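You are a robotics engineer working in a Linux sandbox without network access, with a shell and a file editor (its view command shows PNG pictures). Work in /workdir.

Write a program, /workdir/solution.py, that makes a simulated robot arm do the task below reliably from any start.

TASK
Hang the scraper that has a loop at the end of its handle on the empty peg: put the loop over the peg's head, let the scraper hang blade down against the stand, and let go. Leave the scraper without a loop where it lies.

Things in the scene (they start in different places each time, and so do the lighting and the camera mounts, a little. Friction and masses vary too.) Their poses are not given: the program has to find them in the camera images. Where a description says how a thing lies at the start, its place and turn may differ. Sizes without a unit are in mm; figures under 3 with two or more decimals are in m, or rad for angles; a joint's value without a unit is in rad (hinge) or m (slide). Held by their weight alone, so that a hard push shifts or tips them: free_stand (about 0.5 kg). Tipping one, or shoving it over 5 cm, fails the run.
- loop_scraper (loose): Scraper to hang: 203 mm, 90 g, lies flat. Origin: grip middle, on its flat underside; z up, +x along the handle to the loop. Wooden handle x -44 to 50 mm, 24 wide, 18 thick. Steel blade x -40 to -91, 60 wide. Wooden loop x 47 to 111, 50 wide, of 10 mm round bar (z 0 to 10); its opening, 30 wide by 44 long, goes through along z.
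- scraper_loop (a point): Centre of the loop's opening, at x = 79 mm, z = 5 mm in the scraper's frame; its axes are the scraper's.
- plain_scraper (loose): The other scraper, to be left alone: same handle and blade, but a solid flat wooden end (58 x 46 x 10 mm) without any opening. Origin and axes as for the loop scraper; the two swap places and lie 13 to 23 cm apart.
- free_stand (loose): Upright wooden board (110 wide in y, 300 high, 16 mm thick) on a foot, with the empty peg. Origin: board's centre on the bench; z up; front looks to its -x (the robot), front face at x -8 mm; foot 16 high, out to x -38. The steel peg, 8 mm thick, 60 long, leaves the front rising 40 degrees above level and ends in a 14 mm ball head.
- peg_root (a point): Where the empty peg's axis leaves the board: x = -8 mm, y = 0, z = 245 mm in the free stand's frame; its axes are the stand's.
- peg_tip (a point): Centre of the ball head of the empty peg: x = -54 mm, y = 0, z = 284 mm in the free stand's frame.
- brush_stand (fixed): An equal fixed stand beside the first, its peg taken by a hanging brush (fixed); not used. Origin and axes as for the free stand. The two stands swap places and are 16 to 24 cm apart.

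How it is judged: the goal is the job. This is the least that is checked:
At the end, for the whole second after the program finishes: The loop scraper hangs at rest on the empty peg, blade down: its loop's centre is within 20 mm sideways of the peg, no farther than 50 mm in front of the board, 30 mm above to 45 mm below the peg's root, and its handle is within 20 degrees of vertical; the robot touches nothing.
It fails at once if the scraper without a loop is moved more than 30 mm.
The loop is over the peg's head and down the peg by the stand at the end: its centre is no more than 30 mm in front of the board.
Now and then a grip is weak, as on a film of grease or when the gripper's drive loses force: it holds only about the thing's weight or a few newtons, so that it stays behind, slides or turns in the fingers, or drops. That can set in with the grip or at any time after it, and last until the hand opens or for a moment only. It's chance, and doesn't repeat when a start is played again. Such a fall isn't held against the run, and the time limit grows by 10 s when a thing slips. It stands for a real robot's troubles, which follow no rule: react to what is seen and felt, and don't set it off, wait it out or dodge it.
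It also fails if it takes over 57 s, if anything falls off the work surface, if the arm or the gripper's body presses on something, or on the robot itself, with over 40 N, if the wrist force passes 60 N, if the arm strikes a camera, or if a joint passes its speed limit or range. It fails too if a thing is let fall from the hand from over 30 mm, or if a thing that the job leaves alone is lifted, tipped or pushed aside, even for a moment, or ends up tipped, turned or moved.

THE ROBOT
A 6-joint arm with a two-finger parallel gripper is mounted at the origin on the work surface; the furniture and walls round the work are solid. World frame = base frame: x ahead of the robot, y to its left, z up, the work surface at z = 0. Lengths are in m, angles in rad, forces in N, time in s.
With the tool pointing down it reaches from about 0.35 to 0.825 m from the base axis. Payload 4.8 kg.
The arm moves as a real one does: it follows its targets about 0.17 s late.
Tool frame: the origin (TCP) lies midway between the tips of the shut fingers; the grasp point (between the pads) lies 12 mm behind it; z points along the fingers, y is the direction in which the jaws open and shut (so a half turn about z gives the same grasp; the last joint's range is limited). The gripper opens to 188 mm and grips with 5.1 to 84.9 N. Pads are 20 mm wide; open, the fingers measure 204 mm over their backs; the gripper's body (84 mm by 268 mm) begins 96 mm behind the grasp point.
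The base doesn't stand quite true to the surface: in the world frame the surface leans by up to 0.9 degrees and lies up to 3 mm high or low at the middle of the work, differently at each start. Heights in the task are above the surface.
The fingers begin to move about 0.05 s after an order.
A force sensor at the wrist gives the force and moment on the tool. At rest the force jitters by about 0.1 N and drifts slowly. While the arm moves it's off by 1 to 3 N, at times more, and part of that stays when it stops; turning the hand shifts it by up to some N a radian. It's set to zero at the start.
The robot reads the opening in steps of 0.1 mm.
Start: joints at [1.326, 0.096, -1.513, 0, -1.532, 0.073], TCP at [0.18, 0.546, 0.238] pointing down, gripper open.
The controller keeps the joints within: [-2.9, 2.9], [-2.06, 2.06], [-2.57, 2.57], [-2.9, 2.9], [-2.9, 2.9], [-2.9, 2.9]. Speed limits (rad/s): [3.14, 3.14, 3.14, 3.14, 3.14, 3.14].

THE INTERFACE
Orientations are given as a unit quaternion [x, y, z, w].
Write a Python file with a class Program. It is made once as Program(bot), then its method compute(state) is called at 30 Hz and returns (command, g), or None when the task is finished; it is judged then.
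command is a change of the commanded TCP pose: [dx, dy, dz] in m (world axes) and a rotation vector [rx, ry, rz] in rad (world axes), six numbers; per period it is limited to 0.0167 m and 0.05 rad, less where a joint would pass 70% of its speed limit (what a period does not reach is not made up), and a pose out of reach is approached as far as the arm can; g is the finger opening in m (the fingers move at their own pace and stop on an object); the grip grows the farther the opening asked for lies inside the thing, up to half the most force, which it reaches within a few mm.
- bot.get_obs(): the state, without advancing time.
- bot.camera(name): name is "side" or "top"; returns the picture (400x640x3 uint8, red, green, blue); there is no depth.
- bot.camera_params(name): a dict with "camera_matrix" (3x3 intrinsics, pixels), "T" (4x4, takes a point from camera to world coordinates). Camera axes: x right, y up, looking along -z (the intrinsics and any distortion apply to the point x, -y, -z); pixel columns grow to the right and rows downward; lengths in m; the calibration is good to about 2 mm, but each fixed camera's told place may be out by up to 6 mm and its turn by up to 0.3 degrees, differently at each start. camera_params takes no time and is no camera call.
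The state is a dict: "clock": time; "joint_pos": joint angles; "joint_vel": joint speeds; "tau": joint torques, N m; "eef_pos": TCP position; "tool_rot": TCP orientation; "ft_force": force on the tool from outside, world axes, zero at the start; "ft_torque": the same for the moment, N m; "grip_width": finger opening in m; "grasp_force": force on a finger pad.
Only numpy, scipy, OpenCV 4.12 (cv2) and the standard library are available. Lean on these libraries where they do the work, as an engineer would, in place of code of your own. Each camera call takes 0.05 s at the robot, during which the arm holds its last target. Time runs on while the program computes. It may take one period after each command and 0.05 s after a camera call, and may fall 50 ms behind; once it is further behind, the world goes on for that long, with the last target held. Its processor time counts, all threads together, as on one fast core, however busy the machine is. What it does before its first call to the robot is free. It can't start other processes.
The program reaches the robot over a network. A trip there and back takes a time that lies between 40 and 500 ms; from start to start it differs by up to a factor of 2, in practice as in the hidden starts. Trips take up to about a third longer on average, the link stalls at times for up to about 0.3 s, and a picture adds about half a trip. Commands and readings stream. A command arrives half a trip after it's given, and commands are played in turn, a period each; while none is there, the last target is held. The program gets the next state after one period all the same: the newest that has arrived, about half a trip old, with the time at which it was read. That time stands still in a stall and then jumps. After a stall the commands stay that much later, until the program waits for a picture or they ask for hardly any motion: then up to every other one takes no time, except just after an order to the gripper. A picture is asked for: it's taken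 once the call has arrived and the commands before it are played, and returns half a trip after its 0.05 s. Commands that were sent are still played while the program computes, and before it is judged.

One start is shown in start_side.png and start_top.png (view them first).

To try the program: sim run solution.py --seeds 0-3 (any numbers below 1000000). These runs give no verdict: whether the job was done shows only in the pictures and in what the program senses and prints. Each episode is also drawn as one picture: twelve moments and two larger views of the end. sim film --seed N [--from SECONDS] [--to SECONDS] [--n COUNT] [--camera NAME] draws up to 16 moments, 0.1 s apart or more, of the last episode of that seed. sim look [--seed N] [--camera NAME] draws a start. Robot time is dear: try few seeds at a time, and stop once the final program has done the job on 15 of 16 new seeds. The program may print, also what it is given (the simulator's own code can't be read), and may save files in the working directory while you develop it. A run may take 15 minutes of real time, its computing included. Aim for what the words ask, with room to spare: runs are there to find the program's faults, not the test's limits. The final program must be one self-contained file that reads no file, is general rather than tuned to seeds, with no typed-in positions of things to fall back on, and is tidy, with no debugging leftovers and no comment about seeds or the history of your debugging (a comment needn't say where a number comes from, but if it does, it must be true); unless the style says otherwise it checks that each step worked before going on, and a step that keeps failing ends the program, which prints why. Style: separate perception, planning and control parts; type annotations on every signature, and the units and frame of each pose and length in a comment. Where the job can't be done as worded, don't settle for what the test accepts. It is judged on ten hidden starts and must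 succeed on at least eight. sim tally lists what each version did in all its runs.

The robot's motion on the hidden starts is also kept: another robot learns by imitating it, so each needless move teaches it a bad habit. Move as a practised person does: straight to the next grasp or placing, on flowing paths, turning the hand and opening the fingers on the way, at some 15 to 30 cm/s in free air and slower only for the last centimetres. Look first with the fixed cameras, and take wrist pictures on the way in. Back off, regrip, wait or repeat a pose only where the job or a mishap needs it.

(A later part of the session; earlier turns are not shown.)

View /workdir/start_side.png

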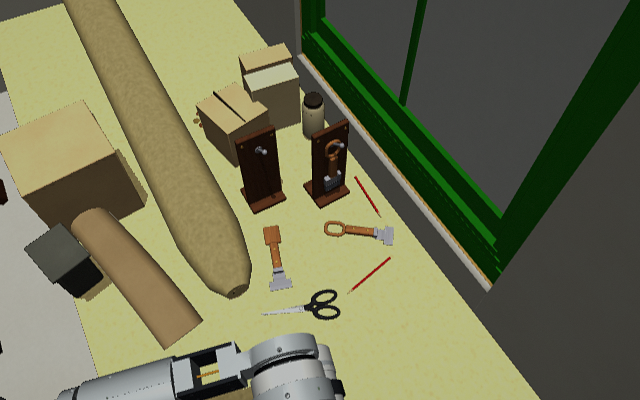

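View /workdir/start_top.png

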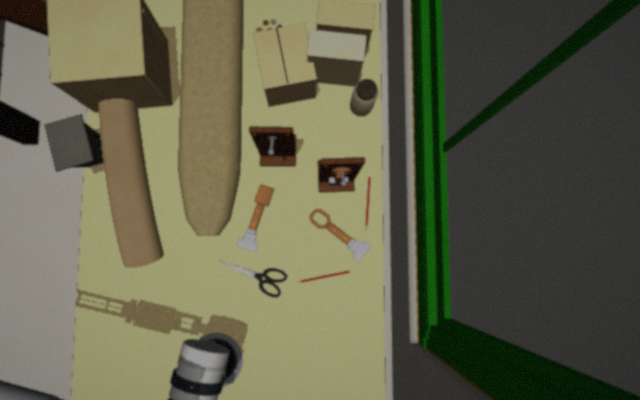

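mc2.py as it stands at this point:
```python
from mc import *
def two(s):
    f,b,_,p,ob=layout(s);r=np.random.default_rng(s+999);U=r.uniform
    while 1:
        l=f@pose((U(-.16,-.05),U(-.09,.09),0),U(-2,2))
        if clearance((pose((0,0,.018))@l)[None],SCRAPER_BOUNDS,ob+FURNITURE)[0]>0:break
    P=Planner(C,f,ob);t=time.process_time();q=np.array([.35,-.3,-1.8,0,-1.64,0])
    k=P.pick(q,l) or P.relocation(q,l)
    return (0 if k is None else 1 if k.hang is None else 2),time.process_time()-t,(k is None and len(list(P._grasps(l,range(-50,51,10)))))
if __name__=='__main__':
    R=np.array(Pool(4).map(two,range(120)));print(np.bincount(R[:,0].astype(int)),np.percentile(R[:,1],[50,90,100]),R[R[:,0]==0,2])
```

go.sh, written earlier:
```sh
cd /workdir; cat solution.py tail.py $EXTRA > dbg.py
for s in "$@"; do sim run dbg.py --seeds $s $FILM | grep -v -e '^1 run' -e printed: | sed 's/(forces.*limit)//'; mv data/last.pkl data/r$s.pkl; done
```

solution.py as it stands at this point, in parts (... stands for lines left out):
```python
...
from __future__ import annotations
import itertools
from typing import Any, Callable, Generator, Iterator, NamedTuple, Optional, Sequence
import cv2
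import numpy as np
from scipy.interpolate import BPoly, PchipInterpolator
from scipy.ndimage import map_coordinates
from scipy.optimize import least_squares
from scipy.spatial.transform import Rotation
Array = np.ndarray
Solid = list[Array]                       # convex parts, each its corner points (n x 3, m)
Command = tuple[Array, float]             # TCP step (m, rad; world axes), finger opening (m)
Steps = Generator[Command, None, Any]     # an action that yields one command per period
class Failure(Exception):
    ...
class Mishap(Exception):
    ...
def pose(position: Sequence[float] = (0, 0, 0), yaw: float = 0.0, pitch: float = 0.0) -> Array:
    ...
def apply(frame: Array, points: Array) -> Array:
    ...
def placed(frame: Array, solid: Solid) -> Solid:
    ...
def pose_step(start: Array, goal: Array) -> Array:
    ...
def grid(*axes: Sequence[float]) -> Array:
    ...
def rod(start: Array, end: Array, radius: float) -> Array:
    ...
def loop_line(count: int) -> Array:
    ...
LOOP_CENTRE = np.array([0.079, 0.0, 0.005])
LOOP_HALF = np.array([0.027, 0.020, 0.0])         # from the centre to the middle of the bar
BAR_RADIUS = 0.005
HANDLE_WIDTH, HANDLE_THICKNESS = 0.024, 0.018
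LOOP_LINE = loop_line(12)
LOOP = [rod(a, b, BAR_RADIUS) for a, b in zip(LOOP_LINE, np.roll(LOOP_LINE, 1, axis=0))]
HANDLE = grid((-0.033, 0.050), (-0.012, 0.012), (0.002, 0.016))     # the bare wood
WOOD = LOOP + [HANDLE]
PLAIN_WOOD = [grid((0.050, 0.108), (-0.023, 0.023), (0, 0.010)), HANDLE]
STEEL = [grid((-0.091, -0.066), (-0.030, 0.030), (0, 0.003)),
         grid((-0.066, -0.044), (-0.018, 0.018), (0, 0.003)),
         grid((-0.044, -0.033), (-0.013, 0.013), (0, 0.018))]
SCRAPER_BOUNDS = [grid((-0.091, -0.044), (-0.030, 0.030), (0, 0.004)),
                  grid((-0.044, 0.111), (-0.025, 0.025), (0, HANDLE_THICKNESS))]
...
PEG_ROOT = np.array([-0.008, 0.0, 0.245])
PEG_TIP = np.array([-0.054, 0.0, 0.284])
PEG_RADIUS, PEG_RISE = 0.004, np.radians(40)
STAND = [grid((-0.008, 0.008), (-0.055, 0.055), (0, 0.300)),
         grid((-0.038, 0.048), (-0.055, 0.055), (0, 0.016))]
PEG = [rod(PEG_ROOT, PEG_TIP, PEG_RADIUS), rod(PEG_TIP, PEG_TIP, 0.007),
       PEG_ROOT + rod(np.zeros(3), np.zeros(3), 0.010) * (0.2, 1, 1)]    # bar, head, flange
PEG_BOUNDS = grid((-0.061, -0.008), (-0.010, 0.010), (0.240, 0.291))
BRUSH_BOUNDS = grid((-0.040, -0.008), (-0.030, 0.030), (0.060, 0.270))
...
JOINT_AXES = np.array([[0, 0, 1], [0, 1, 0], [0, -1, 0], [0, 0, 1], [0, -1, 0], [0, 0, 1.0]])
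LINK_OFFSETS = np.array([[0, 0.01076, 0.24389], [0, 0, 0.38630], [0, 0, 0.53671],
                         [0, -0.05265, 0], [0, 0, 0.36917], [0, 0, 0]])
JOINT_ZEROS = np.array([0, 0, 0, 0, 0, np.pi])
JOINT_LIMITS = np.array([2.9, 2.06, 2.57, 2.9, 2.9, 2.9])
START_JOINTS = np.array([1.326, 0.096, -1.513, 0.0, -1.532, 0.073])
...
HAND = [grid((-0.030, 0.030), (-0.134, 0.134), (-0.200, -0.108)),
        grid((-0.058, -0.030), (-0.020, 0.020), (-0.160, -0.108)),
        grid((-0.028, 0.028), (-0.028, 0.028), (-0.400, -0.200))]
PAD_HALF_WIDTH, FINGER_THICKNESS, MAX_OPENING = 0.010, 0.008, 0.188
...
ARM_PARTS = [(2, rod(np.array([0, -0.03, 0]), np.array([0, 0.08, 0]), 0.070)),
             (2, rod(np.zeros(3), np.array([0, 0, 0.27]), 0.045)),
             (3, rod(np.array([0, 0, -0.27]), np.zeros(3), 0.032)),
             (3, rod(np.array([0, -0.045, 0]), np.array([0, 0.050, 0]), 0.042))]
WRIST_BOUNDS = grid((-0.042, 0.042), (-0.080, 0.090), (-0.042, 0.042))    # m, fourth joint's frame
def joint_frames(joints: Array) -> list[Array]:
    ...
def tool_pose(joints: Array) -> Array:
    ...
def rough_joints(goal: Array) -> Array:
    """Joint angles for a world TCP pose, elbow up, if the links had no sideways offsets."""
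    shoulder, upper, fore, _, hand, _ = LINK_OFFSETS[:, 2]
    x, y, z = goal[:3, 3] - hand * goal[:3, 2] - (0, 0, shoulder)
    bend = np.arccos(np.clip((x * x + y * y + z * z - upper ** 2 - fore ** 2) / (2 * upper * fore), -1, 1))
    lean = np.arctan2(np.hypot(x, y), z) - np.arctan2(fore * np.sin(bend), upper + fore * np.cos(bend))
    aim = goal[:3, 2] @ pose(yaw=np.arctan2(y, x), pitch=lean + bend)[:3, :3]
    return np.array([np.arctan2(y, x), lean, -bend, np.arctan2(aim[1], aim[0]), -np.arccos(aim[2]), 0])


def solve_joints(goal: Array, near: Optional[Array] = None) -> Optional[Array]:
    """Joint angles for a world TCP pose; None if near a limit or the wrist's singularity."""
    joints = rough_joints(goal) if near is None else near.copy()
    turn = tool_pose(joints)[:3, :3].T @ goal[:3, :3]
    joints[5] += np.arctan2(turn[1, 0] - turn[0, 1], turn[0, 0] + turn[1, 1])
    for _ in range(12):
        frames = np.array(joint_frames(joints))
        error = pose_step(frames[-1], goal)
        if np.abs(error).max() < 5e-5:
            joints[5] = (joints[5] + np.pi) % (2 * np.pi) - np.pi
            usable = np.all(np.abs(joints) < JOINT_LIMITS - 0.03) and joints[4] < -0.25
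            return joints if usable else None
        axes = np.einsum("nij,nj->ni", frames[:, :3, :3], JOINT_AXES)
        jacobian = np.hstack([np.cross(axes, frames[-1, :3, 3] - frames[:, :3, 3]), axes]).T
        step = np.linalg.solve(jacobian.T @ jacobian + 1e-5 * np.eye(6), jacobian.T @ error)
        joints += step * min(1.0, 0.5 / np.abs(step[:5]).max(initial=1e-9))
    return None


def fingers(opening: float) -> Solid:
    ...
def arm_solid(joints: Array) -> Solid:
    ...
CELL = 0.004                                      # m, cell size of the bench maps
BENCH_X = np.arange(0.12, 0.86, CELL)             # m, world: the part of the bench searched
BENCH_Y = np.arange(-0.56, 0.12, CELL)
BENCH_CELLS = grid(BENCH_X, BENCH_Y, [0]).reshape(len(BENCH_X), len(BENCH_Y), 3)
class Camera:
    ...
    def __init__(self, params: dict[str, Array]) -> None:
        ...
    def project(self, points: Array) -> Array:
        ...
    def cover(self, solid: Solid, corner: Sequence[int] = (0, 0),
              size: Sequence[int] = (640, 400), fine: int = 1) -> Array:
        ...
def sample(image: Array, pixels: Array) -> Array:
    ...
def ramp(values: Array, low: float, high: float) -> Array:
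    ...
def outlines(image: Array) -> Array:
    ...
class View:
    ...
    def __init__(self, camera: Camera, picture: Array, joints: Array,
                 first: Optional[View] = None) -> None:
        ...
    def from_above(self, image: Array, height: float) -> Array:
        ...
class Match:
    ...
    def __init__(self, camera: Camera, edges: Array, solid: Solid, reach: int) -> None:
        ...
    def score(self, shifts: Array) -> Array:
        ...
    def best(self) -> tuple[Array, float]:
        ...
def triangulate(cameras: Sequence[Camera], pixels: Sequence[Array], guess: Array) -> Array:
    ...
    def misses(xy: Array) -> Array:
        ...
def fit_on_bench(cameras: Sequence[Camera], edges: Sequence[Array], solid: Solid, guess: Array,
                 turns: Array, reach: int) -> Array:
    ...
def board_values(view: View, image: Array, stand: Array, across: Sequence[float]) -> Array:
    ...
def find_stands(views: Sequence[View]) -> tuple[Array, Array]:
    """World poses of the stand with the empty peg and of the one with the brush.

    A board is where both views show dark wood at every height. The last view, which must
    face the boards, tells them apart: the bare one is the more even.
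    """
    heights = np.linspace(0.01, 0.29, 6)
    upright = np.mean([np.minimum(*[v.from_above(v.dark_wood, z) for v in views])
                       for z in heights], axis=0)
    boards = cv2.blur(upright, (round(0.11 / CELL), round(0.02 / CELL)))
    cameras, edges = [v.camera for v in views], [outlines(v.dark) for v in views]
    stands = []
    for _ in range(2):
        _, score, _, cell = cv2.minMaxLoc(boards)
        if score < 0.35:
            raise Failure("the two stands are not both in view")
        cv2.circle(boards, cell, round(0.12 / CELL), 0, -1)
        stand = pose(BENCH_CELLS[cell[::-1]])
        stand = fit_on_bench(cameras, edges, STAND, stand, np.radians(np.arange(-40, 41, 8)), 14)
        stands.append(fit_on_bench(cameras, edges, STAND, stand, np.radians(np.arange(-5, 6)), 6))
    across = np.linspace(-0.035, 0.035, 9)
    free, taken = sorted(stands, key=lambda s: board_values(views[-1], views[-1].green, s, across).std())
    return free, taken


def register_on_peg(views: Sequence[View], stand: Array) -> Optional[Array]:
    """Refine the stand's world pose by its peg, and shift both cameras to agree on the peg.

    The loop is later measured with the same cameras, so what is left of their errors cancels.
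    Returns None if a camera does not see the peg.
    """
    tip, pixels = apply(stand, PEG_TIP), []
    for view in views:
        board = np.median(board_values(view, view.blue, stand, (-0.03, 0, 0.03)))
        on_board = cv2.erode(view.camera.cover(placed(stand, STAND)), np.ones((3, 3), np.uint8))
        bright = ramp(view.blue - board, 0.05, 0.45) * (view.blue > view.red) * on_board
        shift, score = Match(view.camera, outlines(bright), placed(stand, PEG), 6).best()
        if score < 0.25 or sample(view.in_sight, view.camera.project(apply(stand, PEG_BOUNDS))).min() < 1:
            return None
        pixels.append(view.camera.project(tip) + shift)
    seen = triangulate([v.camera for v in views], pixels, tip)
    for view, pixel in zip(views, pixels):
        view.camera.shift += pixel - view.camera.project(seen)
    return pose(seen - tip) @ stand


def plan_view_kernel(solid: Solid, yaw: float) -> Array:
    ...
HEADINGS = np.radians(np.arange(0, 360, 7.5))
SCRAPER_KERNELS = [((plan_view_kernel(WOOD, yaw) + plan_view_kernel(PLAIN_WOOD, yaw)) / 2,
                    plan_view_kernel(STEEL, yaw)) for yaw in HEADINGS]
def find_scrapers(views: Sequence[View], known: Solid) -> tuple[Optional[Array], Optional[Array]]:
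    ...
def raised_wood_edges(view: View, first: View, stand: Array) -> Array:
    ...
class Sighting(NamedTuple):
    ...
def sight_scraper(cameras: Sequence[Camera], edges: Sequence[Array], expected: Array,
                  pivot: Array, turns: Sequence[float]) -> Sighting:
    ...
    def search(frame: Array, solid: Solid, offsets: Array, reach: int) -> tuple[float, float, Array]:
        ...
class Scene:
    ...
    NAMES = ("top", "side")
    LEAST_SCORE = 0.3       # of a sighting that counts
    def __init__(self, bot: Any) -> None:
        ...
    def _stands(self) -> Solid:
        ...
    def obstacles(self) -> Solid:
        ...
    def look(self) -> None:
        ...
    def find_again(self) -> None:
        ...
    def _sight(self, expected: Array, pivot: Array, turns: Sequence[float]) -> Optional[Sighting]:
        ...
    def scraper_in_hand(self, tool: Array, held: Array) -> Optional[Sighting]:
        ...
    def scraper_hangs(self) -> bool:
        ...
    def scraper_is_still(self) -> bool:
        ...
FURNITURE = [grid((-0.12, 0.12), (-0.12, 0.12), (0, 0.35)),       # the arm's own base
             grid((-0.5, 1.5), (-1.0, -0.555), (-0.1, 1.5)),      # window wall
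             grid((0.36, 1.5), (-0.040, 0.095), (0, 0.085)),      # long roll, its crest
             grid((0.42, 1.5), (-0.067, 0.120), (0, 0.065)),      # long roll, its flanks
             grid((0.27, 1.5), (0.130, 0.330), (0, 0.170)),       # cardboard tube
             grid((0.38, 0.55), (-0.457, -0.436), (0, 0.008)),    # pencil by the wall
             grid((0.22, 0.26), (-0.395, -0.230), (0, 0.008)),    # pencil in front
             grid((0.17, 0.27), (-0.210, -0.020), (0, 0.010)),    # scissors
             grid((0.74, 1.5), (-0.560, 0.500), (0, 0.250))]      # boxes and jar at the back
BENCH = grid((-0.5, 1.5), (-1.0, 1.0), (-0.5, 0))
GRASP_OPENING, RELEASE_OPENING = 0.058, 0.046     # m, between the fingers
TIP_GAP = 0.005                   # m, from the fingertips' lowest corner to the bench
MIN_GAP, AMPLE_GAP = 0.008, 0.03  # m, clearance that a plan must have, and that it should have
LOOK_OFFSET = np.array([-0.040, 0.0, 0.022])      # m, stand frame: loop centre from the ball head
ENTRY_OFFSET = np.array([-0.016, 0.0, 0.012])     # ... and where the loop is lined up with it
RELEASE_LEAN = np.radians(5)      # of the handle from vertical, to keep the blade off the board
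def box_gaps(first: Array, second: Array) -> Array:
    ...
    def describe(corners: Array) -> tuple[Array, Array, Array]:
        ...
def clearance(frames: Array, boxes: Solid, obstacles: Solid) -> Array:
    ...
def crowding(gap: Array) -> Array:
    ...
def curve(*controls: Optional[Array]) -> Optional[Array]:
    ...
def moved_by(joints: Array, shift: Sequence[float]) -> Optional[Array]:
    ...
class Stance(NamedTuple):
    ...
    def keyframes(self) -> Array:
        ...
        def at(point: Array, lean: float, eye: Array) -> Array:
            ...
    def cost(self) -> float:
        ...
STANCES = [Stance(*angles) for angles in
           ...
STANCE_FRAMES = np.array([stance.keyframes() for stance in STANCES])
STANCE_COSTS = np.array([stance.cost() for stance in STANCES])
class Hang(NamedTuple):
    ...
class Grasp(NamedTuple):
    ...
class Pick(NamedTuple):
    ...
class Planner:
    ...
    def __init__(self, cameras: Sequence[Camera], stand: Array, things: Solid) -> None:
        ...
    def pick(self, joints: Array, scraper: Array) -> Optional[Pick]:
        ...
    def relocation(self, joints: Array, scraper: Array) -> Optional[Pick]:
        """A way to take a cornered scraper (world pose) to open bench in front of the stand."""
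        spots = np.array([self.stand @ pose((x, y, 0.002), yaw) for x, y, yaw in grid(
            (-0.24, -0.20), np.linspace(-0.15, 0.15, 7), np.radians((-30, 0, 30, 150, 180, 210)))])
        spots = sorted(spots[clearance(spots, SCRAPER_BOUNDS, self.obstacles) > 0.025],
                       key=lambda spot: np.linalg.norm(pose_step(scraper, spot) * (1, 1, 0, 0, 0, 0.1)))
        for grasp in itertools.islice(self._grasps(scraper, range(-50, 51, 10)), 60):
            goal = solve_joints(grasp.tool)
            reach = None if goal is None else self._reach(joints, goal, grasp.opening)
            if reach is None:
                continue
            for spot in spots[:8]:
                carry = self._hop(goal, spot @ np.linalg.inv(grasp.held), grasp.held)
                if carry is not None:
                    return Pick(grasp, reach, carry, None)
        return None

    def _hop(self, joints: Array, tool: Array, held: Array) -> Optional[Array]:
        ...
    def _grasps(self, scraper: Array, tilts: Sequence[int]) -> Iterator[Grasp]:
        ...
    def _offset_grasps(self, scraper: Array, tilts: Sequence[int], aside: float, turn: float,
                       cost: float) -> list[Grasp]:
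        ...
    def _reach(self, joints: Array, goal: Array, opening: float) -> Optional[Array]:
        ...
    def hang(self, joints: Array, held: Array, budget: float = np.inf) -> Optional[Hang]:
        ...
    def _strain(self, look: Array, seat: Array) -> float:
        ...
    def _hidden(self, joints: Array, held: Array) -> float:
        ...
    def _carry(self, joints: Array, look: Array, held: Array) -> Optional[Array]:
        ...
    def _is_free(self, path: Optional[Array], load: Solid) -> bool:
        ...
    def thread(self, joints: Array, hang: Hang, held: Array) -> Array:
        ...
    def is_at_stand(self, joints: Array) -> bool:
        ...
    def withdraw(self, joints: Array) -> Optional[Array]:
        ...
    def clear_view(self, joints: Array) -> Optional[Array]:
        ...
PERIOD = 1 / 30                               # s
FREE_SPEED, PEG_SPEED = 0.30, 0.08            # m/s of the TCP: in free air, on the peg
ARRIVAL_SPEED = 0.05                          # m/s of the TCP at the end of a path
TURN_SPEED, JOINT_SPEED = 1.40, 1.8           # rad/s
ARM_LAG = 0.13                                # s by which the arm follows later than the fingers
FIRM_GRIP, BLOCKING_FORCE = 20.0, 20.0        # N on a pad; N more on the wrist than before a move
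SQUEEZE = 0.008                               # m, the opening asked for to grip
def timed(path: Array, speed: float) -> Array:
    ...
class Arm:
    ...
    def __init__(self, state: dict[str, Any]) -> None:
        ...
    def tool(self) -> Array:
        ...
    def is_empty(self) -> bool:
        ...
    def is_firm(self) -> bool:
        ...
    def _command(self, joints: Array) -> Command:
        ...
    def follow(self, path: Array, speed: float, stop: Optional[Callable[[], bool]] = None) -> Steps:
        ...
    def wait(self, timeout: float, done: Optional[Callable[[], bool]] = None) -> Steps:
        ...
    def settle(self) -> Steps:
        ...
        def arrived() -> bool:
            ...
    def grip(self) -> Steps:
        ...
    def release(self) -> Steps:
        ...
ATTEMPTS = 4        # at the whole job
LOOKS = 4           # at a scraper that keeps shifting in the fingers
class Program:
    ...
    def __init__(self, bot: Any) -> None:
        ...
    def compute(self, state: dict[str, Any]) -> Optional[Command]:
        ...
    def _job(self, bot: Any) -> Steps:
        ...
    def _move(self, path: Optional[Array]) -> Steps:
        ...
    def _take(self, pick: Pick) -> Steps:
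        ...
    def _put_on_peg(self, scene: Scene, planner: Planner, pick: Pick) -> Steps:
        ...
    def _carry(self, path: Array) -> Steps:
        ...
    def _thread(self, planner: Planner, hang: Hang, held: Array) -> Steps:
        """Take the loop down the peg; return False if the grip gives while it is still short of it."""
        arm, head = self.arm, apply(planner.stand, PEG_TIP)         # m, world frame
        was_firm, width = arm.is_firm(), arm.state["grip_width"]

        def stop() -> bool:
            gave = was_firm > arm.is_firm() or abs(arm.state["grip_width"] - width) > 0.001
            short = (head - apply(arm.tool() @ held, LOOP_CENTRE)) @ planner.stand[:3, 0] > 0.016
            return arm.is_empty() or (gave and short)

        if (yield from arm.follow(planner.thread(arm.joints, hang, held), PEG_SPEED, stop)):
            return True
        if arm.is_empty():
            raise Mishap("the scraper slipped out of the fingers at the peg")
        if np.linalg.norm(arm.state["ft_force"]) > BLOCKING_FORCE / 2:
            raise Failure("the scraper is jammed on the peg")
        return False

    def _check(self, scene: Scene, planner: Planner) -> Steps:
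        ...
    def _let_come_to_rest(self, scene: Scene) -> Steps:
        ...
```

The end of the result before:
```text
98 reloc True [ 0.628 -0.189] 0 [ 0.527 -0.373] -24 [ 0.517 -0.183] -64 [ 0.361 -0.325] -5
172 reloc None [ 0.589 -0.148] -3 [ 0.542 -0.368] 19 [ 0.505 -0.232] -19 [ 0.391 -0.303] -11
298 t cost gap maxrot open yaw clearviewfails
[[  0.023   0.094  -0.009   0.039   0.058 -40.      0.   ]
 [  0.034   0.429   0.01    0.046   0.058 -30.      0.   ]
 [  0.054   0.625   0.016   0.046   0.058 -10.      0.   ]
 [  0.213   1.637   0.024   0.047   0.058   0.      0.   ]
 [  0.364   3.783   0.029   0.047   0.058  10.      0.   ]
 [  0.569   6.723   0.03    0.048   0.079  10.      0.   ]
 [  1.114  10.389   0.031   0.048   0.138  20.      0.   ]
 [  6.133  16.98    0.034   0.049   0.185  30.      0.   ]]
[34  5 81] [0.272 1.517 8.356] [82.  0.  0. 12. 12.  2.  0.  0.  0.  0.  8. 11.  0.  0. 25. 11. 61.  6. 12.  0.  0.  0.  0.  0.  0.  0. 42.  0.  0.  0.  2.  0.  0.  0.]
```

```bash
cd /workdir; sed -i 's/for spot in spots\[:8\]/for spot in spots[:24]/' solution.py; python3 mc2.py; . ./inj.sh; inj 13 0.215 0 4 0.027 corner; inj 14 0.2 0 4 0.025 slide
cat > inj.py <<'E'

_si=Scene.scraper_in_hand;_n=[0]
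def _f(s,tool,held):
    _n[0]+=1
    if _n[0]==1: return None
    if _n[0]==2: held=held@pose((0.025,0,0),pitch=0.35)
    return _si(s,tool,held)
Scene.scraper_in_hand=_f
E
echo "== not seen, then wrong belief"; EXTRA=inj.py bash go.sh 11
```

```text
[34  5 81] [0.272 1.51  8.333] [82.  0.  0. 12. 12.  2.  0.  0.  0.  0.  8. 11.  0.  0. 25. 11. 61.  6. 12.  0.  0.  0.  0.  0.  0.  0. 42.  0.  0.  0.  2.  0.  0.  0.]
== corner
seed 13: ran (26.24 s, 1.15 s of it while the program computed)
  peaks : {'wrist_N': 4.45, 'joint_speed': 0.5}
    stand [ 617.5 -371.5] scr [ 500.5 -192.1] -170 tilt 20 open 58 x -3 [ 0.  0. 20.] cost 0.1 0.6
    t9.2 sight [ 4. -6. -9.] turn 0 score 0.10 False w 8.0 f 0 err [ 0.1  0.1 -0.4]
    Mishap: the scraper slipped out of the fingers.
    t10.1 sight [-2. 10.  6.] turn 0 score 0.00 False w 46.0 f 0 err [ 0.2  0.1 -0.3]
    t13.8 sight [-2. -4.  6.] turn 0 score -0.00 False w 46.0 f 0 err [ 0.1 -0.1 -0.2]
    stand [ 618.4 -373. ] scr [ 491.1 -382.9] -34 tilt 0 open 58 x -18 [ 0.  0. 20.] cost 1.4 0.5
    t20.3 sight [-5.5 -1.5 12.5] turn 0 score 0.79 False w 23.8 f 42 err [-0.  -0.2 -0.3]
    t24.4 sight [-2.5  0.5 -6.5] turn 0 score 0.48 False w 46.0 f 0 err [ 0.1 -0.1 -0.2]
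    The scraper hangs on the peg.
seed 13 drawn, picture: /workdir/pics/film_34_13.png
== slide
seed 14: ran (23.59 s, 1.02 s of it while the program computed)
  peaks : {'wrist_N': 4.66, 'joint_speed': 0.6}
    stand [ 632.8 -315.6] scr [ 440.1 -246.1] 3 tilt 10 open 58 x -2 [ 0.  0. 20.] cost 0.3 0.4
    Mishap: the scraper slipped out of the fingers.
    t8.1 sight [-3.5 -0.  10. ] turn 0 score 0.00 False w 46.0 f 0 err [-0.  -0.1 -0.3]
    t11.4 sight [-2. -4. 10.] turn 0 score 0.01 False w 46.0 f 0 err [-0.8 -0.  -0.5]
    stand [ 635.3 -316.9] scr [ 532.2 -326.8] -32 tilt -10 open 58 x 2 [-10.   0.  20.] cost 1.6 0.9
    t18.0 sight [-9.5  0.  12.5] turn -0 score 0.83 False w 23.9 f 42 err [-0.1 -0.3 -0.6]
    t21.9 sight [-0.5 -3.5 -5. ] turn 0 score 0.52 False w 46.0 f 0 err [ 0.1 -0.2 -0.3]
    The scraper hangs on the peg.
seed 14 drawn, picture: /workdir/pics/film_35_14.png
== not seen, then wrong belief
seed 11: ran (31.72 s, 3.57 s of it while the program computed)
  peaks : {'wrist_N': 6.2, 'joint_speed': 0.53}
    stand [ 641.1 -203. ] scr [ 349.1 -301.1] -88 tilt 10 open 58 x -20 [10. 12. 20.] cost 1.1 5.6
    Mishap: the scraper could not be hung as it sat in the hand, and was laid back.
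    t14.1 sight [-5.   6.   6.5] turn 0 score 0.03 False w 46.0 f 0 err [-0.  -0.  -0.4]
    t17.5 sight [-10. -11.  12.] turn 0 score 0.05 False w 46.0 f 0 err [ 0.  -0.2 -0.3]
    stand [ 641.1 -203. ] scr [ 347.5 -299.3] -87 tilt 10 open 58 x -20 [10. 12. 20.] cost 1.0 5.6
    t24.9 sight [-23.1   4.   17.2] turn -20 score 0.60 True w 23.4 f 42 err [-0.1  0.1 -0.3]
    The scraper has shifted in the fingers, or the grip has weakened.
    t26.0 sight [-4.5 -4.  -9. ] turn 0 score 0.59 False w 23.4 f 42 err [ 0.1 -0.1 -0.2]
    t29.9 sight [-2.5  0.5 -5.5] turn 0 score 0.40 False w 46.0 f 0 err [ 0.  -0.1 -0.4]
    The scraper hangs on the peg.
seed 11 drawn, picture: /workdir/pics/film_36_11.png
```

```bash
cd /workdir; cat > inj.py <<'E'

_pp=Planner.pick;_n=[0]
def _f(s,*a):
    _n[0]+=1
    return None if _n[0]==1 else _pp(s,*a)
Planner.pick=_f
E
EXTRA=inj.py bash go.sh 12; awk 'length>100{print FILENAME": "FNR": "length}' solution.py | tr '\n' ' '; python3 -m pyflakes solution.py; wc -l solution.py; sed -n '/^class Sighting/,/^# Control/p' solution.py
```

```text
seed 12: ran (21.97 s, 1.03 s of it while the program computed)
  peaks : {'wrist_N': 4.56, 'joint_speed': 0.5}
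    t7.9 sight [ 2.5 -4.  -3.5] turn -0 score 0.01 False w 46.0 f 0 err [ 0.1 -0.1 -0.4]
    t10.7 sight [-2.   0.   3.5] turn -0 score 0.03 False w 46.0 f 0 err [ 0.1 -0.1 -0.4]
    stand [ 609.6 -367.5] scr [ 421.1 -199.1] -150 tilt 20 open 58 x -3 [ 0.  0. 20.] cost 0.1 0.7
    t16.9 sight [-2.  2. -8.] turn -0 score 0.83 False w 23.6 f 42 err [-0.2  0.2 -0.7]
    t20.3 sight [ -6.  -4. -11.] turn -0 score 0.60 False w 46.0 f 0 err [-0.5 -0.9 -0.4]
    The scraper hangs on the peg.
seed 12 drawn, picture: /workdir/pics/film_37_12.png
solution.py: 151: 107 solution.py: 152: 103 solution.py: 154: 103 solution.py: 348: 105 solution.py: 364: 106 solution.py: 449: 101 solution.py: 459: 102 solution.py: 515: 101 solution.py: 626: 103 solution.py: 692: 104 solution.py: 710: 102 solution.py: 723: 106 solution.py: 738: 104 solution.py: 741: 108 solution.py: 749: 101 solution.py: 758: 101 solution.py: 808: 103 solution.py: 831: 105 solution.py: 848: 105 solution.py: 1092: 103 1129 solution.py
class Sighting(NamedTuple):
    scraper: Array      # world pose, as the cameras that were registered on the peg see it
    score: float        # of the better camera: 0 for no outline, about 1 for a perfect one
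    slipped: bool       # it is farther from where it was expected than errors of measure explain


def sight_scraper(cameras: Sequence[Camera], edges: Sequence[Array], expected: Array,
                  pivot: Array, turns: Sequence[float]) -> Sighting:
    """Find the scraper off the bench, near its `expected` world pose.

    It may have slid along its handle, or turned about its y axis through `pivot` (m, scraper
    frame) by one of `turns`, as it does when it slips between the pads.
    """
    def search(frame: Array, solid: Solid, offsets: Array, reach: int) -> tuple[float, float, Array]:
        centre = apply(frame, LOOP_CENTRE)
        moved = apply(frame, LOOP_CENTRE + offsets)
        scores = np.array([Match(c, e, placed(frame, solid), reach)
                           .score(c.project(moved) - c.project(centre))
                           for c, e in zip(cameras, edges)])
        total = scores.sum(axis=0) - 0.01 * np.linalg.norm(offsets / 0.005, axis=1)
        best = total.argmax()
        return total[best], scores[:, best].max(), offsets[best]

    slides = grid(range(-50, 41, 2), range(-16, 17, 2), range(-15, 16, 3)) / 1000   # m, scraper frame
    tries = []
    for turn in sorted(turns, key=abs):
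        frame = expected @ pose(pivot, pitch=turn) @ pose(-pivot)
        total, _, offset = search(frame, WOOD, slides, 28)
        tries.append((total - 0.06 * bool(turn) - 0.05 * abs(turn), turn, offset, frame))
        if not turn and total > 0.8 and np.abs(offset).max() < 0.010:
            break
    _, turn, offset, frame = max(tries, key=lambda entry: entry[0])
    frame = frame @ pose(offset)
    _, score, fine = search(frame, LOOP, grid(*[np.linspace(-0.004, 0.004, 17)] * 3), 5)
    return Sighting(frame @ pose(fine), score, bool(turn or abs(offset[0]) > 0.015))


class Scene:
    """Takes the pictures and keeps what they have shown; the poses are in the world frame."""

    NAMES = ("top", "side")
    LEAST_SCORE = 0.3       # of a sighting that counts

    def __init__(self, bot: Any) -> None:
        self.bot = bot
        self.cameras = [Camera(bot.camera_params(name)) for name in self.NAMES]
        self.first: Sequence[Optional[View]] = [None] * len(self.NAMES)
        self.look()
        self.first = self.views
        stand, self.brush_stand = find_stands(self.views)
        self.stand = register_on_peg(self.views, stand)
        if self.stand is None:
            raise Failure("the empty peg is not in view")
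        self.scraper, plain = find_scrapers(self.views, self._stands())
        self.plain_scraper = [] if plain is None else placed(plain, PLAIN_WOOD + STEEL)

    def _stands(self) -> Solid:
        return placed(self.stand, STAND) + placed(self.brush_stand, STAND)

    def obstacles(self) -> Solid:
        """Boxes round the things that must not be touched (m, world frame)."""
        return (self._stands() + self.plain_scraper + placed(self.stand, [PEG_BOUNDS])
                + placed(self.brush_stand, [PEG_BOUNDS, BRUSH_BOUNDS]))

    def look(self) -> None:
        """Take a picture with each camera; the arm must be at rest."""
        pictures = [self.bot.camera(name) for name in self.NAMES]
        joints = self.bot.get_obs()["joint_pos"]
        self.views = [View(camera, picture, joints, first)
                      for camera, picture, first in zip(self.cameras, pictures, self.first)]

    def find_again(self) -> None:
        """After a mishap: find the scraper on the bench, and the peg, which may have moved."""
        stand = register_on_peg(self.views, self.stand)
        if stand is not None:
            self.stand = stand
        self.scraper, _ = find_scrapers(self.views, self._stands() + self.plain_scraper)

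    def _sight(self, expected: Array, pivot: Array, turns: Sequence[float]) -> Optional[Sighting]:
        edges = [raised_wood_edges(v, first, self.stand) for v, first in zip(self.views, self.first)]
        sighting = sight_scraper(self.cameras, edges, expected, pivot, turns)
        return sighting if sighting.score > self.LEAST_SCORE else None

    def scraper_in_hand(self, tool: Array, held: Array) -> Optional[Sighting]:
        """Find the scraper near the pose `held` in the frame of the world pose `tool`."""
        return self._sight(tool @ held, np.linalg.inv(held)[:3, 3], np.radians(range(-60, 61, 10)))

    def scraper_hangs(self) -> bool:
        """Whether the scraper is seen blade down with its loop round the peg's root."""
        centre = PEG_ROOT + (-0.010, 0, -0.010)     # m, stand frame: the loop's place at rest
        expected = self.stand @ pose(centre, pitch=-np.pi / 2) @ pose(-LOOP_CENTRE)
        sighting = self._sight(expected, LOOP_CENTRE, [0])
        return sighting is not None and not sighting.slipped

    def scraper_is_still(self) -> bool:
        """Look again; return whether nothing has moved in front of the stand."""
        before = self.views[-1]
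        self.look()
        region = before.camera.cover(placed(self.stand, STAND)) * before.in_sight
        return np.sum(region * (np.abs(self.views[-1].red - before.red) > 0.07)) < 12


# ======================================================================================
# Planning
# ======================================================================================

# Keep-out boxes round the workplace's fixed furniture (m, world frame).
FURNITURE = [grid((-0.12, 0.12), (-0.12, 0.12), (0, 0.35)),       # the arm's own base
             grid((-0.5, 1.5), (-1.0, -0.555), (-0.1, 1.5)),      # window wall
             grid((0.36, 1.5), (-0.040, 0.095), (0, 0.085)),      # long roll, its crest
             grid((0.42, 1.5), (-0.067, 0.120), (0, 0.065)),      # long roll, its flanks
             grid((0.27, 1.5), (0.130, 0.330), (0, 0.170)),       # cardboard tube
             grid((0.38, 0.55), (-0.457, -0.436), (0, 0.008)),    # pencil by the wall
             grid((0.22, 0.26), (-0.395, -0.230), (0, 0.008)),    # pencil in front
             grid((0.17, 0.27), (-0.210, -0.020), (0, 0.010)),    # scissors
             grid((0.74, 1.5), (-0.560, 0.500), (0, 0.250))]      # boxes and jar at the back
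BENCH = grid((-0.5, 1.5), (-1.0, 1.0), (-0.5, 0))

GRASP_OPENING, RELEASE_OPENING = 0.058, 0.046     # m, between the fingers
TIP_GAP = 0.005                   # m, from the fingertips' lowest corner to the bench
MIN_GAP, AMPLE_GAP = 0.008, 0.03  # m, clearance that a plan must have, and that it should have
LOOK_OFFSET = np.array([-0.040, 0.0, 0.022])      # m, stand frame: loop centre from the ball head
ENTRY_OFFSET = np.array([-0.016, 0.0, 0.012])     # ... and where the loop is lined up with it
RELEASE_LEAN = np.radians(5)      # of the handle from vertical, to keep the blade off the board


def box_gaps(first: Array, second: Array) -> Array:
    """Separating-axis gaps (m, negative if they overlap) between boxes (... x 8 x 3 corners)."""
    def describe(corners: Array) -> tuple[Array, Array, Array]:
        sides = corners[..., [4, 2, 1], :] - corners[..., :1, :]
        lengths = np.linalg.norm(sides, axis=-1, keepdims=True)
        return corners.mean(axis=-2)[..., None], sides / lengths, lengths / 2

    (centre_a, axes_a, a), (centre_b, axes_b, b) = describe(first), describe(second)
    turn, t = axes_a @ axes_b.swapaxes(-1, -2), axes_a @ (centre_b - centre_a)
    size, b_row, i, j = np.abs(turn), b.swapaxes(-1, -2), [1, 2, 0], [2, 0, 1]
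    faces = np.maximum(np.abs(t) - a - size @ b,
                       np.abs(turn.swapaxes(-1, -2) @ t) - b - size.swapaxes(-1, -2) @ a)
    edges = (np.abs(t[..., j, :] * turn[..., i, :] - t[..., i, :] * turn[..., j, :])
             - a[..., i, :] * size[..., j, :] - a[..., j, :] * size[..., i, :]
             - b_row[..., i] * size[..., j] - b_row[..., j] * size[..., i])
    edges /= np.sqrt(np.maximum(1 - turn ** 2, 1e-4))
    return np.maximum(faces, edges).max(axis=(-1, -2))


def clearance(frames: Array, boxes: Solid, obstacles: Solid) -> Array:
    """Least gap (m) to world obstacles of boxes that ride on each of the world poses."""
    corners = (np.array(boxes) @ frames[:, None, :3, :3].swapaxes(-1, -2)
               + frames[:, None, None, :3, 3])
    others = np.array(obstacles)
    gaps = np.maximum(corners.min(axis=2)[:, :, None] - others.max(axis=1),
                      others.min(axis=1) - corners.max(axis=2)[:, :, None]).max(axis=-1)
    frame, box, other = near = np.nonzero(gaps < AMPLE_GAP)
    gaps[near] = np.maximum(gaps[near], box_gaps(corners[frame, box], others[other]))
    return gaps.min(axis=(1, 2))


def crowding(gap: Array) -> Array:
    """Cost of passing an obstacle with this gap (m)."""
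    return np.where(gap < MIN_GAP, np.inf, (np.maximum(AMPLE_GAP - gap, 0) / 0.01) ** 2)


def curve(*controls: Optional[Array]) -> Optional[Array]:
    """Joint path (n x 6, rad) along a Bezier curve; None if a control point is missing."""
    if any(control is None for control in controls):
        return None
    return BPoly(np.array(controls)[:, None], [0, 1])(np.linspace(0, 1, 41))


def moved_by(joints: Array, shift: Sequence[float]) -> Optional[Array]:
    """Joint angles with the TCP shifted (m, world axes) and its orientation kept."""
    return solve_joints(pose(shift) @ tool_pose(joints), joints)


class Stance(NamedTuple):
    """How the scraper is turned on the peg (rad), from hanging flat against the board."""
    yaw: float          # about the vertical
    roll: float         # about the board's normal
    lean: float         # blade away from the board, while the loop passes the ball head

    def keyframes(self) -> Array:
        """Scraper poses in the stand frame: to be looked at, lined up, on the head, seated."""
        def at(point: Array, lean: float, eye: Array) -> Array:
            frame = pose(point, self.yaw)
            frame[:3, :3] @= Rotation.from_euler("XY", (self.roll, lean - np.pi / 2)).as_matrix()
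            return frame @ pose(-eye)

        # Seated, the loop keeps 6 mm from the board and its top bar 4 mm above the peg.
        out = BAR_RADIUS + LOOP_HALF[1] * abs(np.sin(self.yaw)) + 0.006
        seat = PEG_ROOT + out * np.array([-1, 0, np.tan(PEG_RISE)])
        eye = LOOP_CENTRE + (LOOP_HALF[0] - (BAR_RADIUS + PEG_RADIUS) / np.cos(PEG_RISE) - 0.004, 0, 0)
        way_in = apply(pose(PEG_TIP, self.yaw), np.array([LOOK_OFFSET, ENTRY_OFFSET, np.zeros(3)]))
        return np.array([at(point, self.lean, LOOP_CENTRE) for point in way_in]
                        + [at(seat, RELEASE_LEAN, eye)])

    def cost(self) -> float:
        """Preference for a square stance, leaning enough to show the loop to both cameras."""
        return (self.yaw / 0.3) ** 2 + (self.roll / 0.15) ** 2 + ((self.lean - 0.42) / 0.25) ** 2


STANCES = [Stance(*angles) for angles in
           np.radians(grid(range(-40, 41, 10), (-12, 0, 12), (8, 20, 32)))]
STANCE_FRAMES = np.array([stance.keyframes() for stance in STANCES])
STANCE_COSTS = np.array([stance.cost() for stance in STANCES])


class Hang(NamedTuple):
    cost: float
    keyframes: Array    # world poses of the scraper, as in Stance.keyframes
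    carry: Array        # joint path (rad) to the first keyframe


class Grasp(NamedTuple):
    cost: float
    tool: Array         # world pose of the TCP
    opening: float      # m, of the fingers as they come down
    held: Array         # pose of the scraper in the tool frame once they have shut


class Pick(NamedTuple):
    grasp: Grasp
    reach: Array        # joint path (rad) to the grasp
    carry: Array        # joint path (rad) from the grasp, with the scraper
    hang: Optional[Hang]    # None if the scraper is only taken to a better place on the bench


class Planner:
    """Chooses the grasp and the way onto the peg together, and gives joint paths for them."""

    def __init__(self, cameras: Sequence[Camera], stand: Array, things: Solid) -> None:
        self.cameras = cameras
        self.stand = stand                      # world pose of the stand with the empty peg
        self.obstacles = FURNITURE + things     # boxes (m, world frame)

    def pick(self, joints: Array, scraper: Array) -> Optional[Pick]:
        """The best way from `joints` to take the scraper lying at this world pose and hang it."""
        best, best_cost, patience = None, np.inf, 12
        for grasp in self._grasps(scraper, range(-10, 51, 10)):
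            patience -= best is not None
            if grasp.cost + 0.4 > best_cost or not patience:
                break
            goal = solve_joints(grasp.tool)
            reach = None if goal is None else self._reach(joints, goal, grasp.opening)
            if reach is None:
                continue
            cost = grasp.cost + 0.1 * abs(goal[5] - joints[5])
            hang = self.hang(goal, grasp.held, best_cost - cost)
            if hang is not None:
                best, best_cost = Pick(grasp, reach, hang.carry, hang), cost + hang.cost
        return best

    def relocation(self, joints: Array, scraper: Array) -> Optional[Pick]:
        """A way to take a cornered scraper (world pose) to open bench in front of the stand."""
        spots = np.array([self.stand @ pose((x, y, 0.002), yaw) for x, y, yaw in grid(
            (-0.24, -0.20), np.linspace(-0.15, 0.15, 7), np.radians((-30, 0, 30, 150, 180, 210)))])
        spots = sorted(spots[clearance(spots, SCRAPER_BOUNDS, self.obstacles) > 0.025],
                       key=lambda spot: np.linalg.norm(pose_step(scraper, spot) * (1, 1, 0, 0, 0, 0.1)))
        for grasp in itertools.islice(self._grasps(scraper, range(-50, 51, 10)), 60):
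            goal = solve_joints(grasp.tool)
            reach = None if goal is None else self._reach(joints, goal, grasp.opening)
            if reach is None:
                continue
            for spot in spots[:24]:
                carry = self._hop(goal, spot @ np.linalg.inv(grasp.held), grasp.held)
                if carry is not None:
                    return Pick(grasp, reach, carry, None)
        return None

    def _hop(self, joints: Array, tool: Array, held: Array) -> Optional[Array]:
        """A free joint path that lifts the scraper and sets it down with the TCP at `tool`."""
        end = solve_joints(tool)
        if end is None or clearance(tool[None], HAND, self.obstacles)[0] < 0.02:
            return None
        for height in (0.06, 0.12):
            path = curve(joints, moved_by(joints, (0, 0, height)), moved_by(end, (0, 0, height)), end)
            if self._is_free(path, fingers(HANDLE_WIDTH) + placed(held, SCRAPER_BOUNDS)):
                return path
        return None

    def _grasps(self, scraper: Array, tilts: Sequence[int]) -> Iterator[Grasp]:
        """Free grasps across the handle of the scraper at this world pose, best first.

        The hand leans towards the loop by one of `tilts` (degrees).
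        Where the gripper's long body has no room over the scraper, it comes down turned or to
        one side with the fingers wider apart, and shutting them slides the scraper into line.
        """
        offsets = sorted((2.0 * bool(aside or turn) + 60 * abs(aside) + 4 * abs(turn), aside, turn)
                         for aside, turn in grid(0.02 * np.arange(-3, 4), np.radians(range(-45, 46, 15))))
        waiting: list[Grasp] = []
        for cost, aside, turn in offsets:
            while waiting and waiting[0].cost < cost:
                yield waiting.pop(0)
            waiting += self._offset_grasps(scraper, tilts, aside, turn, cost)
            waiting.sort(key=lambda grasp: grasp.cost)
        yield from waiting

    def _offset_grasps(self, scraper: Array, tilts: Sequence[int], aside: float, turn: float,
                       cost: float) -> list[Grasp]:
        """Free grasps that slide the scraper by `aside` (m, along its y) and `turn` (rad).

        A hand that leans over the loop points down at the peg later, which suits the wrist.
        """
        opening = GRASP_OPENING / np.cos(turn) + 2 * PAD_HALF_WIDTH * abs(np.tan(turn)) + 2 * abs(aside)
        grasps = []
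        for along in (0, -0.018, 0.025) if opening < MAX_OPENING else ():
            swept = np.array([scraper @ pose((along, 0, 0), share * turn) @ pose((-along, share * aside, 0))
                              for share in (0, 0.33, 0.67, 1)])
            room = clearance(swept, SCRAPER_BOUNDS, self.obstacles)
            if room.min() < min(room[0] - 0.002, 0.010):
                continue
            options = grid(np.radians(tilts), (0, np.pi))
            corners = PAD_HALF_WIDTH * np.sin(options[:, 0])
            in_scraper = np.array([
                pose((along - corner, 0, TIP_GAP + abs(corner)), pitch=np.pi + tilt) @ pose(yaw=flip)
                for (tilt, flip), corner in zip(options, corners)])
            tools = swept[-1] @ in_scraper
            half = opening / 2 + FINGER_THICKNESS
            jaws = grid((-PAD_HALF_WIDTH, PAD_HALF_WIDTH), (-half, half), (-0.108, 0))
            costs = (cost + 0.7 * bool(along) + ((options[:, 0] - 0.5) / 0.6) ** 2
                     + crowding(clearance(tools, HAND, self.obstacles))
                     + 0.3 * crowding(clearance(tools, [jaws], self.obstacles) + 0.005))
            grasps += [Grasp(total, tool, opening, np.linalg.inv(frame))
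                       for total, tool, frame in zip(costs, tools, in_scraper) if np.isfinite(total)]
        return grasps

    def _reach(self, joints: Array, goal: Array, opening: float) -> Optional[Array]:
        """A free joint path that sweeps over and comes straight down on the grasp."""
        distance = np.linalg.norm(pose_step(tool_pose(joints), tool_pose(goal))[:3])
        direct = min(0.28, 0.7 * distance)
        for height, draw in ((direct, 0), (direct, 0.06), (0.28, 0.12), (0.28, 0.20), (0.45, 0.05)):
            controls = [moved_by(goal, (-out * draw, left * draw, up * height))
                        for out, left, up in ((1, 0, 1), (1, 0.3, 0.5), (0, 0, 0.2))]
            path = curve(joints, *controls, goal)
            if self._is_free(path, fingers(opening)):
                return path
        return None

    def hang(self, joints: Array, held: Array, budget: float = np.inf) -> Optional[Hang]:
        """The best way onto the peg that costs less than `budget`; `held` is in the tool frame."""
        if budget <= 0:
            return None
        tools = self.stand @ STANCE_FRAMES @ np.linalg.inv(held)
        gaps = clearance(tools[:, [0, 2, 3]].reshape(-1, 4, 4), HAND, self.obstacles)
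        costs = STANCE_COSTS + crowding(gaps.reshape(len(STANCES), -1).min(axis=1))
        best, blocked = None, 0
        for index in np.argsort(costs):
            if costs[index] >= budget or blocked == 3:
                break
            look = solve_joints(tools[index, 0])
            seat = None if look is None else solve_joints(tools[index, -1], look)
            if seat is None:
                continue
            cost = costs[index] + 0.2 * abs(look[5] - joints[5]) + self._strain(look, seat)
            if cost < budget:
                cost += self._hidden(look, held)
            if cost >= budget or self.withdraw(seat) is None:
                continue
            carry = self._carry(joints, look, held)
            if carry is None:
                blocked += 1
            else:
                best, budget = Hang(cost, self.stand @ STANCE_FRAMES[index], carry), cost - 0.2
        return best

    def _strain(self, look: Array, seat: Array) -> float:
        """Cost of threading between these joint angles with little room left for corrections."""
        to_limit = np.min(JOINT_LIMITS - np.abs([look, seat]))
        to_singularity = -max(look[4], seat[4])
        if to_limit < 0.09 or to_singularity < 0.36 or np.abs(seat - look).max() > 1.3:
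            return np.inf
        wrists = np.array([joint_frames(joints)[3] for joints in (look, seat)])
        room = clearance(wrists, [WRIST_BOUNDS], self.obstacles).min()
        return float((max(0.2 - to_limit, 0) / 0.07) ** 2 + (max(0.55 - to_singularity, 0) / 0.12) ** 2
                     + crowding(room - 0.02))

    def _hidden(self, joints: Array, held: Array) -> float:
        """Cost of the arm hiding the held loop from the cameras."""
        arm, loop = arm_solid(joints), apply(tool_pose(joints) @ held, LOOP_LINE)
        shares = []
        for camera in self.cameras:
            pixels = camera.project(loop)
            corner = pixels.min(axis=0).astype(int) - 2
            shares.append(sample(camera.cover(arm, corner, (48, 48)), pixels - corner).mean())
        return float(2 * np.sum(shares) + 10 * np.prod(shares))

    def _carry(self, joints: Array, look: Array, held: Array) -> Optional[Array]:
        """A free joint path that lifts the scraper and brings it in from the peg's front."""
        climb = tool_pose(look)[2, 3] - tool_pose(joints)[2, 3]
        load = fingers(HANDLE_WIDTH) + placed(held, SCRAPER_BOUNDS)
        if climb < 0.08 and self._is_free(curve(joints, look), load):
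            return curve(joints, look)
        for lift, draw, front, over in ((0.14, 0, 0.05, 0.03), (0.14, 0.04, 0.10, 0.08),
                                        (0.14, 0.12, 0.14, 0.10), (0.35, 0, 0.06, 0.20),
                                        (0.55, 0, 0.03, 0.40)):
            back = -self.stand[:3, 0]
            controls = [moved_by(joints, (0, 0, lift / 2)), moved_by(joints, draw * back + (0, 0, lift)),
                        moved_by(look, front * back + (0, 0, over))]
            path = curve(joints, *controls, look)
            if self._is_free(path, load):
                return path
        return None

    def _is_free(self, path: Optional[Array], load: Solid) -> bool:
        """Whether a joint path keeps 2 cm of room, or most of the room that its ends have.

        `load` is the fingers and what they hold, as boxes (m, tool frame).
        """
        if path is None:
            return False
        frames = np.array([joint_frames(joints) for joints in path])
        if clearance(frames[:, 3], [WRIST_BOUNDS], self.obstacles + [BENCH]).min() < 0.015:
            return False
        for boxes, obstacles in itertools.product(filter(None, (HAND, load)), (self.obstacles, [BENCH])):
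            gaps = clearance(frames[:, -1], boxes, obstacles)
            ends = min(gaps[0], max(gaps[-1], 0.003))
            if gaps.min() < min(0.02, 0.8 * ends, ends - 0.002):
                return False
        return True

    def thread(self, joints: Array, hang: Hang, held: Array) -> Array:
        """Joint path that takes the loop over the ball head and down the peg."""
        keys = [joints]
        for frame in hang.keyframes[1:]:
            keys.append(solve_joints(frame @ np.linalg.inv(held), keys[-1]))
            if keys[-1] is None:
                raise Failure("the arm cannot follow the peg")
        loops = np.array([apply(tool_pose(key) @ held, LOOP_CENTRE) for key in keys])
        along = np.append(0, np.cumsum(np.linalg.norm(np.diff(loops, axis=0), axis=1)))
        return PchipInterpolator(along, keys)(np.linspace(0, along[-1], 41))

    def is_at_stand(self, joints: Array) -> bool:
        """Whether the fingertips are where they could touch a scraper that hangs on the peg."""
        x, y, _ = apply(np.linalg.inv(self.stand), tool_pose(joints)[:3, 3])    # m, stand frame
        return x > PEG_TIP[0] - 0.02 and abs(y) < 0.06

    def withdraw(self, joints: Array) -> Optional[Array]:
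        """A free joint path that takes the open fingers back off the scraper."""
        backwards, outwards, up = -tool_pose(joints)[:3, 2], -self.stand[:3, 0], np.array([0, 0, 1])
        for length, bias in itertools.product((0.07, 0.045, 0.025), (0.4 * outwards, 0.2 * up, up)):
            direction = backwards + bias
            path = curve(joints, moved_by(joints, length * direction / np.linalg.norm(direction)))
            if self._is_free(path, fingers(RELEASE_OPENING)):
                return path
        return None

    def clear_view(self, joints: Array) -> Optional[Array]:
        """A free joint path that raises the empty hand and swings it out of the cameras' way."""
        aside = np.array([0.35, -0.3, -1.8, 0.0, -1.64, joints[5]])
        for back, rise in ((0.03, 0.12), (0.08, 0.18), (0.03, 0.25), (0.12, 0.30), (0.0, 0.40)):
            above = moved_by(joints, -back * self.stand[:3, 0] + (0, 0, rise))
            path = curve(joints, above, above, aside)
            if self._is_free(path, fingers(RELEASE_OPENING)):
                return path
        return None


# ======================================================================================
# Control
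```

```bash
cd /workdir; cat > ed8.py <<'E'
exec(open('edh.py').read())
between("        for boxes, obstacles in itertools.product(filter","        return True\n\n    def thread",'''        tips = frames[:, -1, :3, 3]                                     # m, world frame
        from_ends = np.linalg.norm(tips[:, None] - tips[[0, -1]], axis=-1)
        for boxes, obstacles in itertools.product((HAND, load), (self.obstacles, [BENCH])):
            gaps = clearance(frames[:, -1], boxes, obstacles)
            ends = np.array([gaps[0], max(gaps[-1], 0.003)])
            needed = np.minimum(0.8 * ends, ends - 0.002) + 0.1 * np.maximum(from_ends - 0.07, 0)
            if np.any(gaps < np.minimum(0.02, needed.min(axis=1))):
                return False
''')
rep("keeps 2 cm of room, or most of the room that its ends have.","keeps 2 cm of room, or near its ends most of the room they have.")
rep("keeps 6 mm from","keeps 7 mm from");rep("abs(np.sin(self.yaw)) + 0.006","abs(np.sin(self.yaw)) + 0.007")
between("    bend = np.arccos(","\n\ndef solve_joints",'''    cosine = (x * x + y * y + z * z - upper ** 2 - fore ** 2) / (2 * upper * fore)
    swing, bend = np.arctan2(y, x), np.arccos(np.clip(cosine, -1, 1))
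    lean = (np.arctan2(np.hypot(x, y), z)
            - np.arctan2(fore * np.sin(bend), upper + fore * np.cos(bend)))
    aim = goal[:3, 2] @ pose(yaw=swing, pitch=lean + bend)[:3, :3]      # tool z, forearm frame
    return np.array([swing, lean, -bend, np.arctan2(aim[1], aim[0]), -np.arccos(aim[2]), 0])
''')
rep('''    free, taken = sorted(stands, key=lambda s: board_values(views[-1], views[-1].green, s, across).std())
    return free, taken''','''    spreads = [board_values(views[-1], views[-1].green, stand, across).std() for stand in stands]
    return stands[np.argmin(spreads)], stands[np.argmax(spreads)]''')
rep('''        if score < 0.25 or sample(view.in_sight, view.camera.project(apply(stand, PEG_BOUNDS))).min() < 1:''','''        in_sight = sample(view.in_sight, view.camera.project(apply(stand, PEG_BOUNDS)))
        if score < 0.25 or in_sight.min() < 0.5:''')
rep("offsets: Array, reach: int) -> tuple[float, float, Array]:","offsets: Array,\n               reach: int) -> tuple[float, float, Array]:")
rep("    slides = grid(range(-50, 41, 2), range(-16, 17, 2), range(-15, 16, 3)) / 1000   # m, scraper frame","    # Offsets of the loop (m, scraper frame): coarse for all the wood, then fine for the loop.\n    slides = grid(range(-50, 41, 2), range(-16, 17, 2), range(-15, 16, 3)) / 1000")
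rep("[raised_wood_edges(v, first, self.stand) for v, first in zip(self.views, self.first)]","[raised_wood_edges(view, first, self.stand)\n                 for view, first in zip(self.views, self.first)]")
rep("        eye = LOOP_CENTRE + (LOOP_HALF[0] - (BAR_RADIUS + PEG_RADIUS) / np.cos(PEG_RISE) - 0.004, 0, 0)","        below_bar = (BAR_RADIUS + PEG_RADIUS) / np.cos(PEG_RISE) + 0.004\n        eye = LOOP_CENTRE + (LOOP_HALF[0] - below_bar, 0, 0)    # m, scraper frame: on the peg")
rep('''        spots = sorted(spots[clearance(spots, SCRAPER_BOUNDS, self.obstacles) > 0.025],
                       key=lambda spot: np.linalg.norm(pose_step(scraper, spot) * (1, 1, 0, 0, 0, 0.1)))''','''        effort = np.array([1, 1, 0, 0, 0, 0.1])         # of a shift in m and of a turn in rad
        spots = sorted(spots[clearance(spots, SCRAPER_BOUNDS, self.obstacles) > 0.025],
                       key=lambda spot: np.linalg.norm(effort * pose_step(scraper, spot)))''')
rep("            path = curve(joints, moved_by(joints, (0, 0, height)), moved_by(end, (0, 0, height)), end)","            up = (0, 0, height)                         # m, world axes\n            path = curve(joints, moved_by(joints, up), moved_by(end, up), end)")
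rep("sets it down with the TCP at `tool`.","sets it down at this world TCP pose.")
rep('''        offsets = sorted((2.0''','''        asides, turns = 0.02 * np.arange(-3, 4), np.radians(range(-45, 46, 15))
        offsets = sorted((2.0''')
rep("grid(0.02 * np.arange(-3, 4), np.radians(range(-45, 46, 15))))","grid(asides, turns))")
rep("        opening = GRASP_OPENING / np.cos(turn) + 2 * PAD_HALF_WIDTH * abs(np.tan(turn)) + 2 * abs(aside)","        opening = (GRASP_OPENING / np.cos(turn) + 2 * PAD_HALF_WIDTH * abs(np.tan(turn))\n                   + 2 * abs(aside))")
rep("if opening < MAX_OPENING else ():","if opening < MAX_OPENING else ():   # m, scraper's x")
rep('''share * turn) @ pose((-along, share * aside, 0))
                              for share''','''share * turn)
                              @ pose((-along, share * aside, 0)) for share''')
rep("        for height, draw in ((direct, 0), (direct, 0.06), (0.28, 0.12), (0.28, 0.20), (0.45, 0.05)):","        # Height above the grasp and draw towards the base (m, world axes), the most direct first.\n        for height, draw in ((direct, 0), (direct, 0.06), (0.28, 0.12), (0.28, 0.2), (0.45, 0.05)):")
rep('''        for lift, draw, front, over in''','''        # Offsets (m) up and away from the stand at the grasp, then away and up at the peg.
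        for lift, draw, front, over in''')
rep("lift / 2)), moved_by(","lift / 2)),\n                        moved_by(")
rep("joints[5]])\n        for back, rise in","joints[5]])     # rad, joint angles\n        # Offsets (m) away from the stand and up, before the swing.\n        for back, rise in")
rep("return False if the grip gives while it is still short of it.","return False if the grip gives short of the ball head.")
rep("# m, stand frame: loop centre from the ball head","# m, stand axes: loop centre from the ball head")
open('solution.py','w').write(s)
E
python3 ed8.py; awk 'length>100{print FNR": "length}' solution.py; python3 mc.py; python3 mc2.py
```

```text
760: 101
769: 101
820: 103
98 reloc True [ 0.628 -0.189] 0 [ 0.527 -0.373] -24 [ 0.517 -0.183] -64 [ 0.361 -0.325] -5
172 reloc None [ 0.589 -0.148] -3 [ 0.542 -0.368] 19 [ 0.505 -0.232] -19 [ 0.391 -0.303] -11
298 t cost gap maxrot open yaw clearviewfails
[[  0.022   0.157  -0.008   0.039   0.058 -40.      0.   ]
 [  0.03    0.429   0.01    0.046   0.058 -30.      0.   ]
 [  0.051   0.616   0.016   0.046   0.058 -10.      0.   ]
 [  0.207   1.641   0.024   0.047   0.058   0.      0.   ]
 [  0.355   3.864   0.029   0.047   0.058  10.      0.   ]
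 [  0.565   6.69    0.03    0.048   0.079  10.      0.   ]
 [  1.086  10.393   0.031   0.048   0.138  20.      0.   ]
 [  5.933  17.071   0.034   0.049   0.185  30.      0.   ]]
[36  5 79] [0.277 1.654 8.466] [82.  0.  0. 12. 12.  2.  0.  0.  0.  0.  8. 11.  0.  0. 25. 11. 17. 61.  6. 12.  0.  0.  8.  0.  0.  0.  0.  0. 42.  0.  0.  0.  2.  0.  0.  0.]
```

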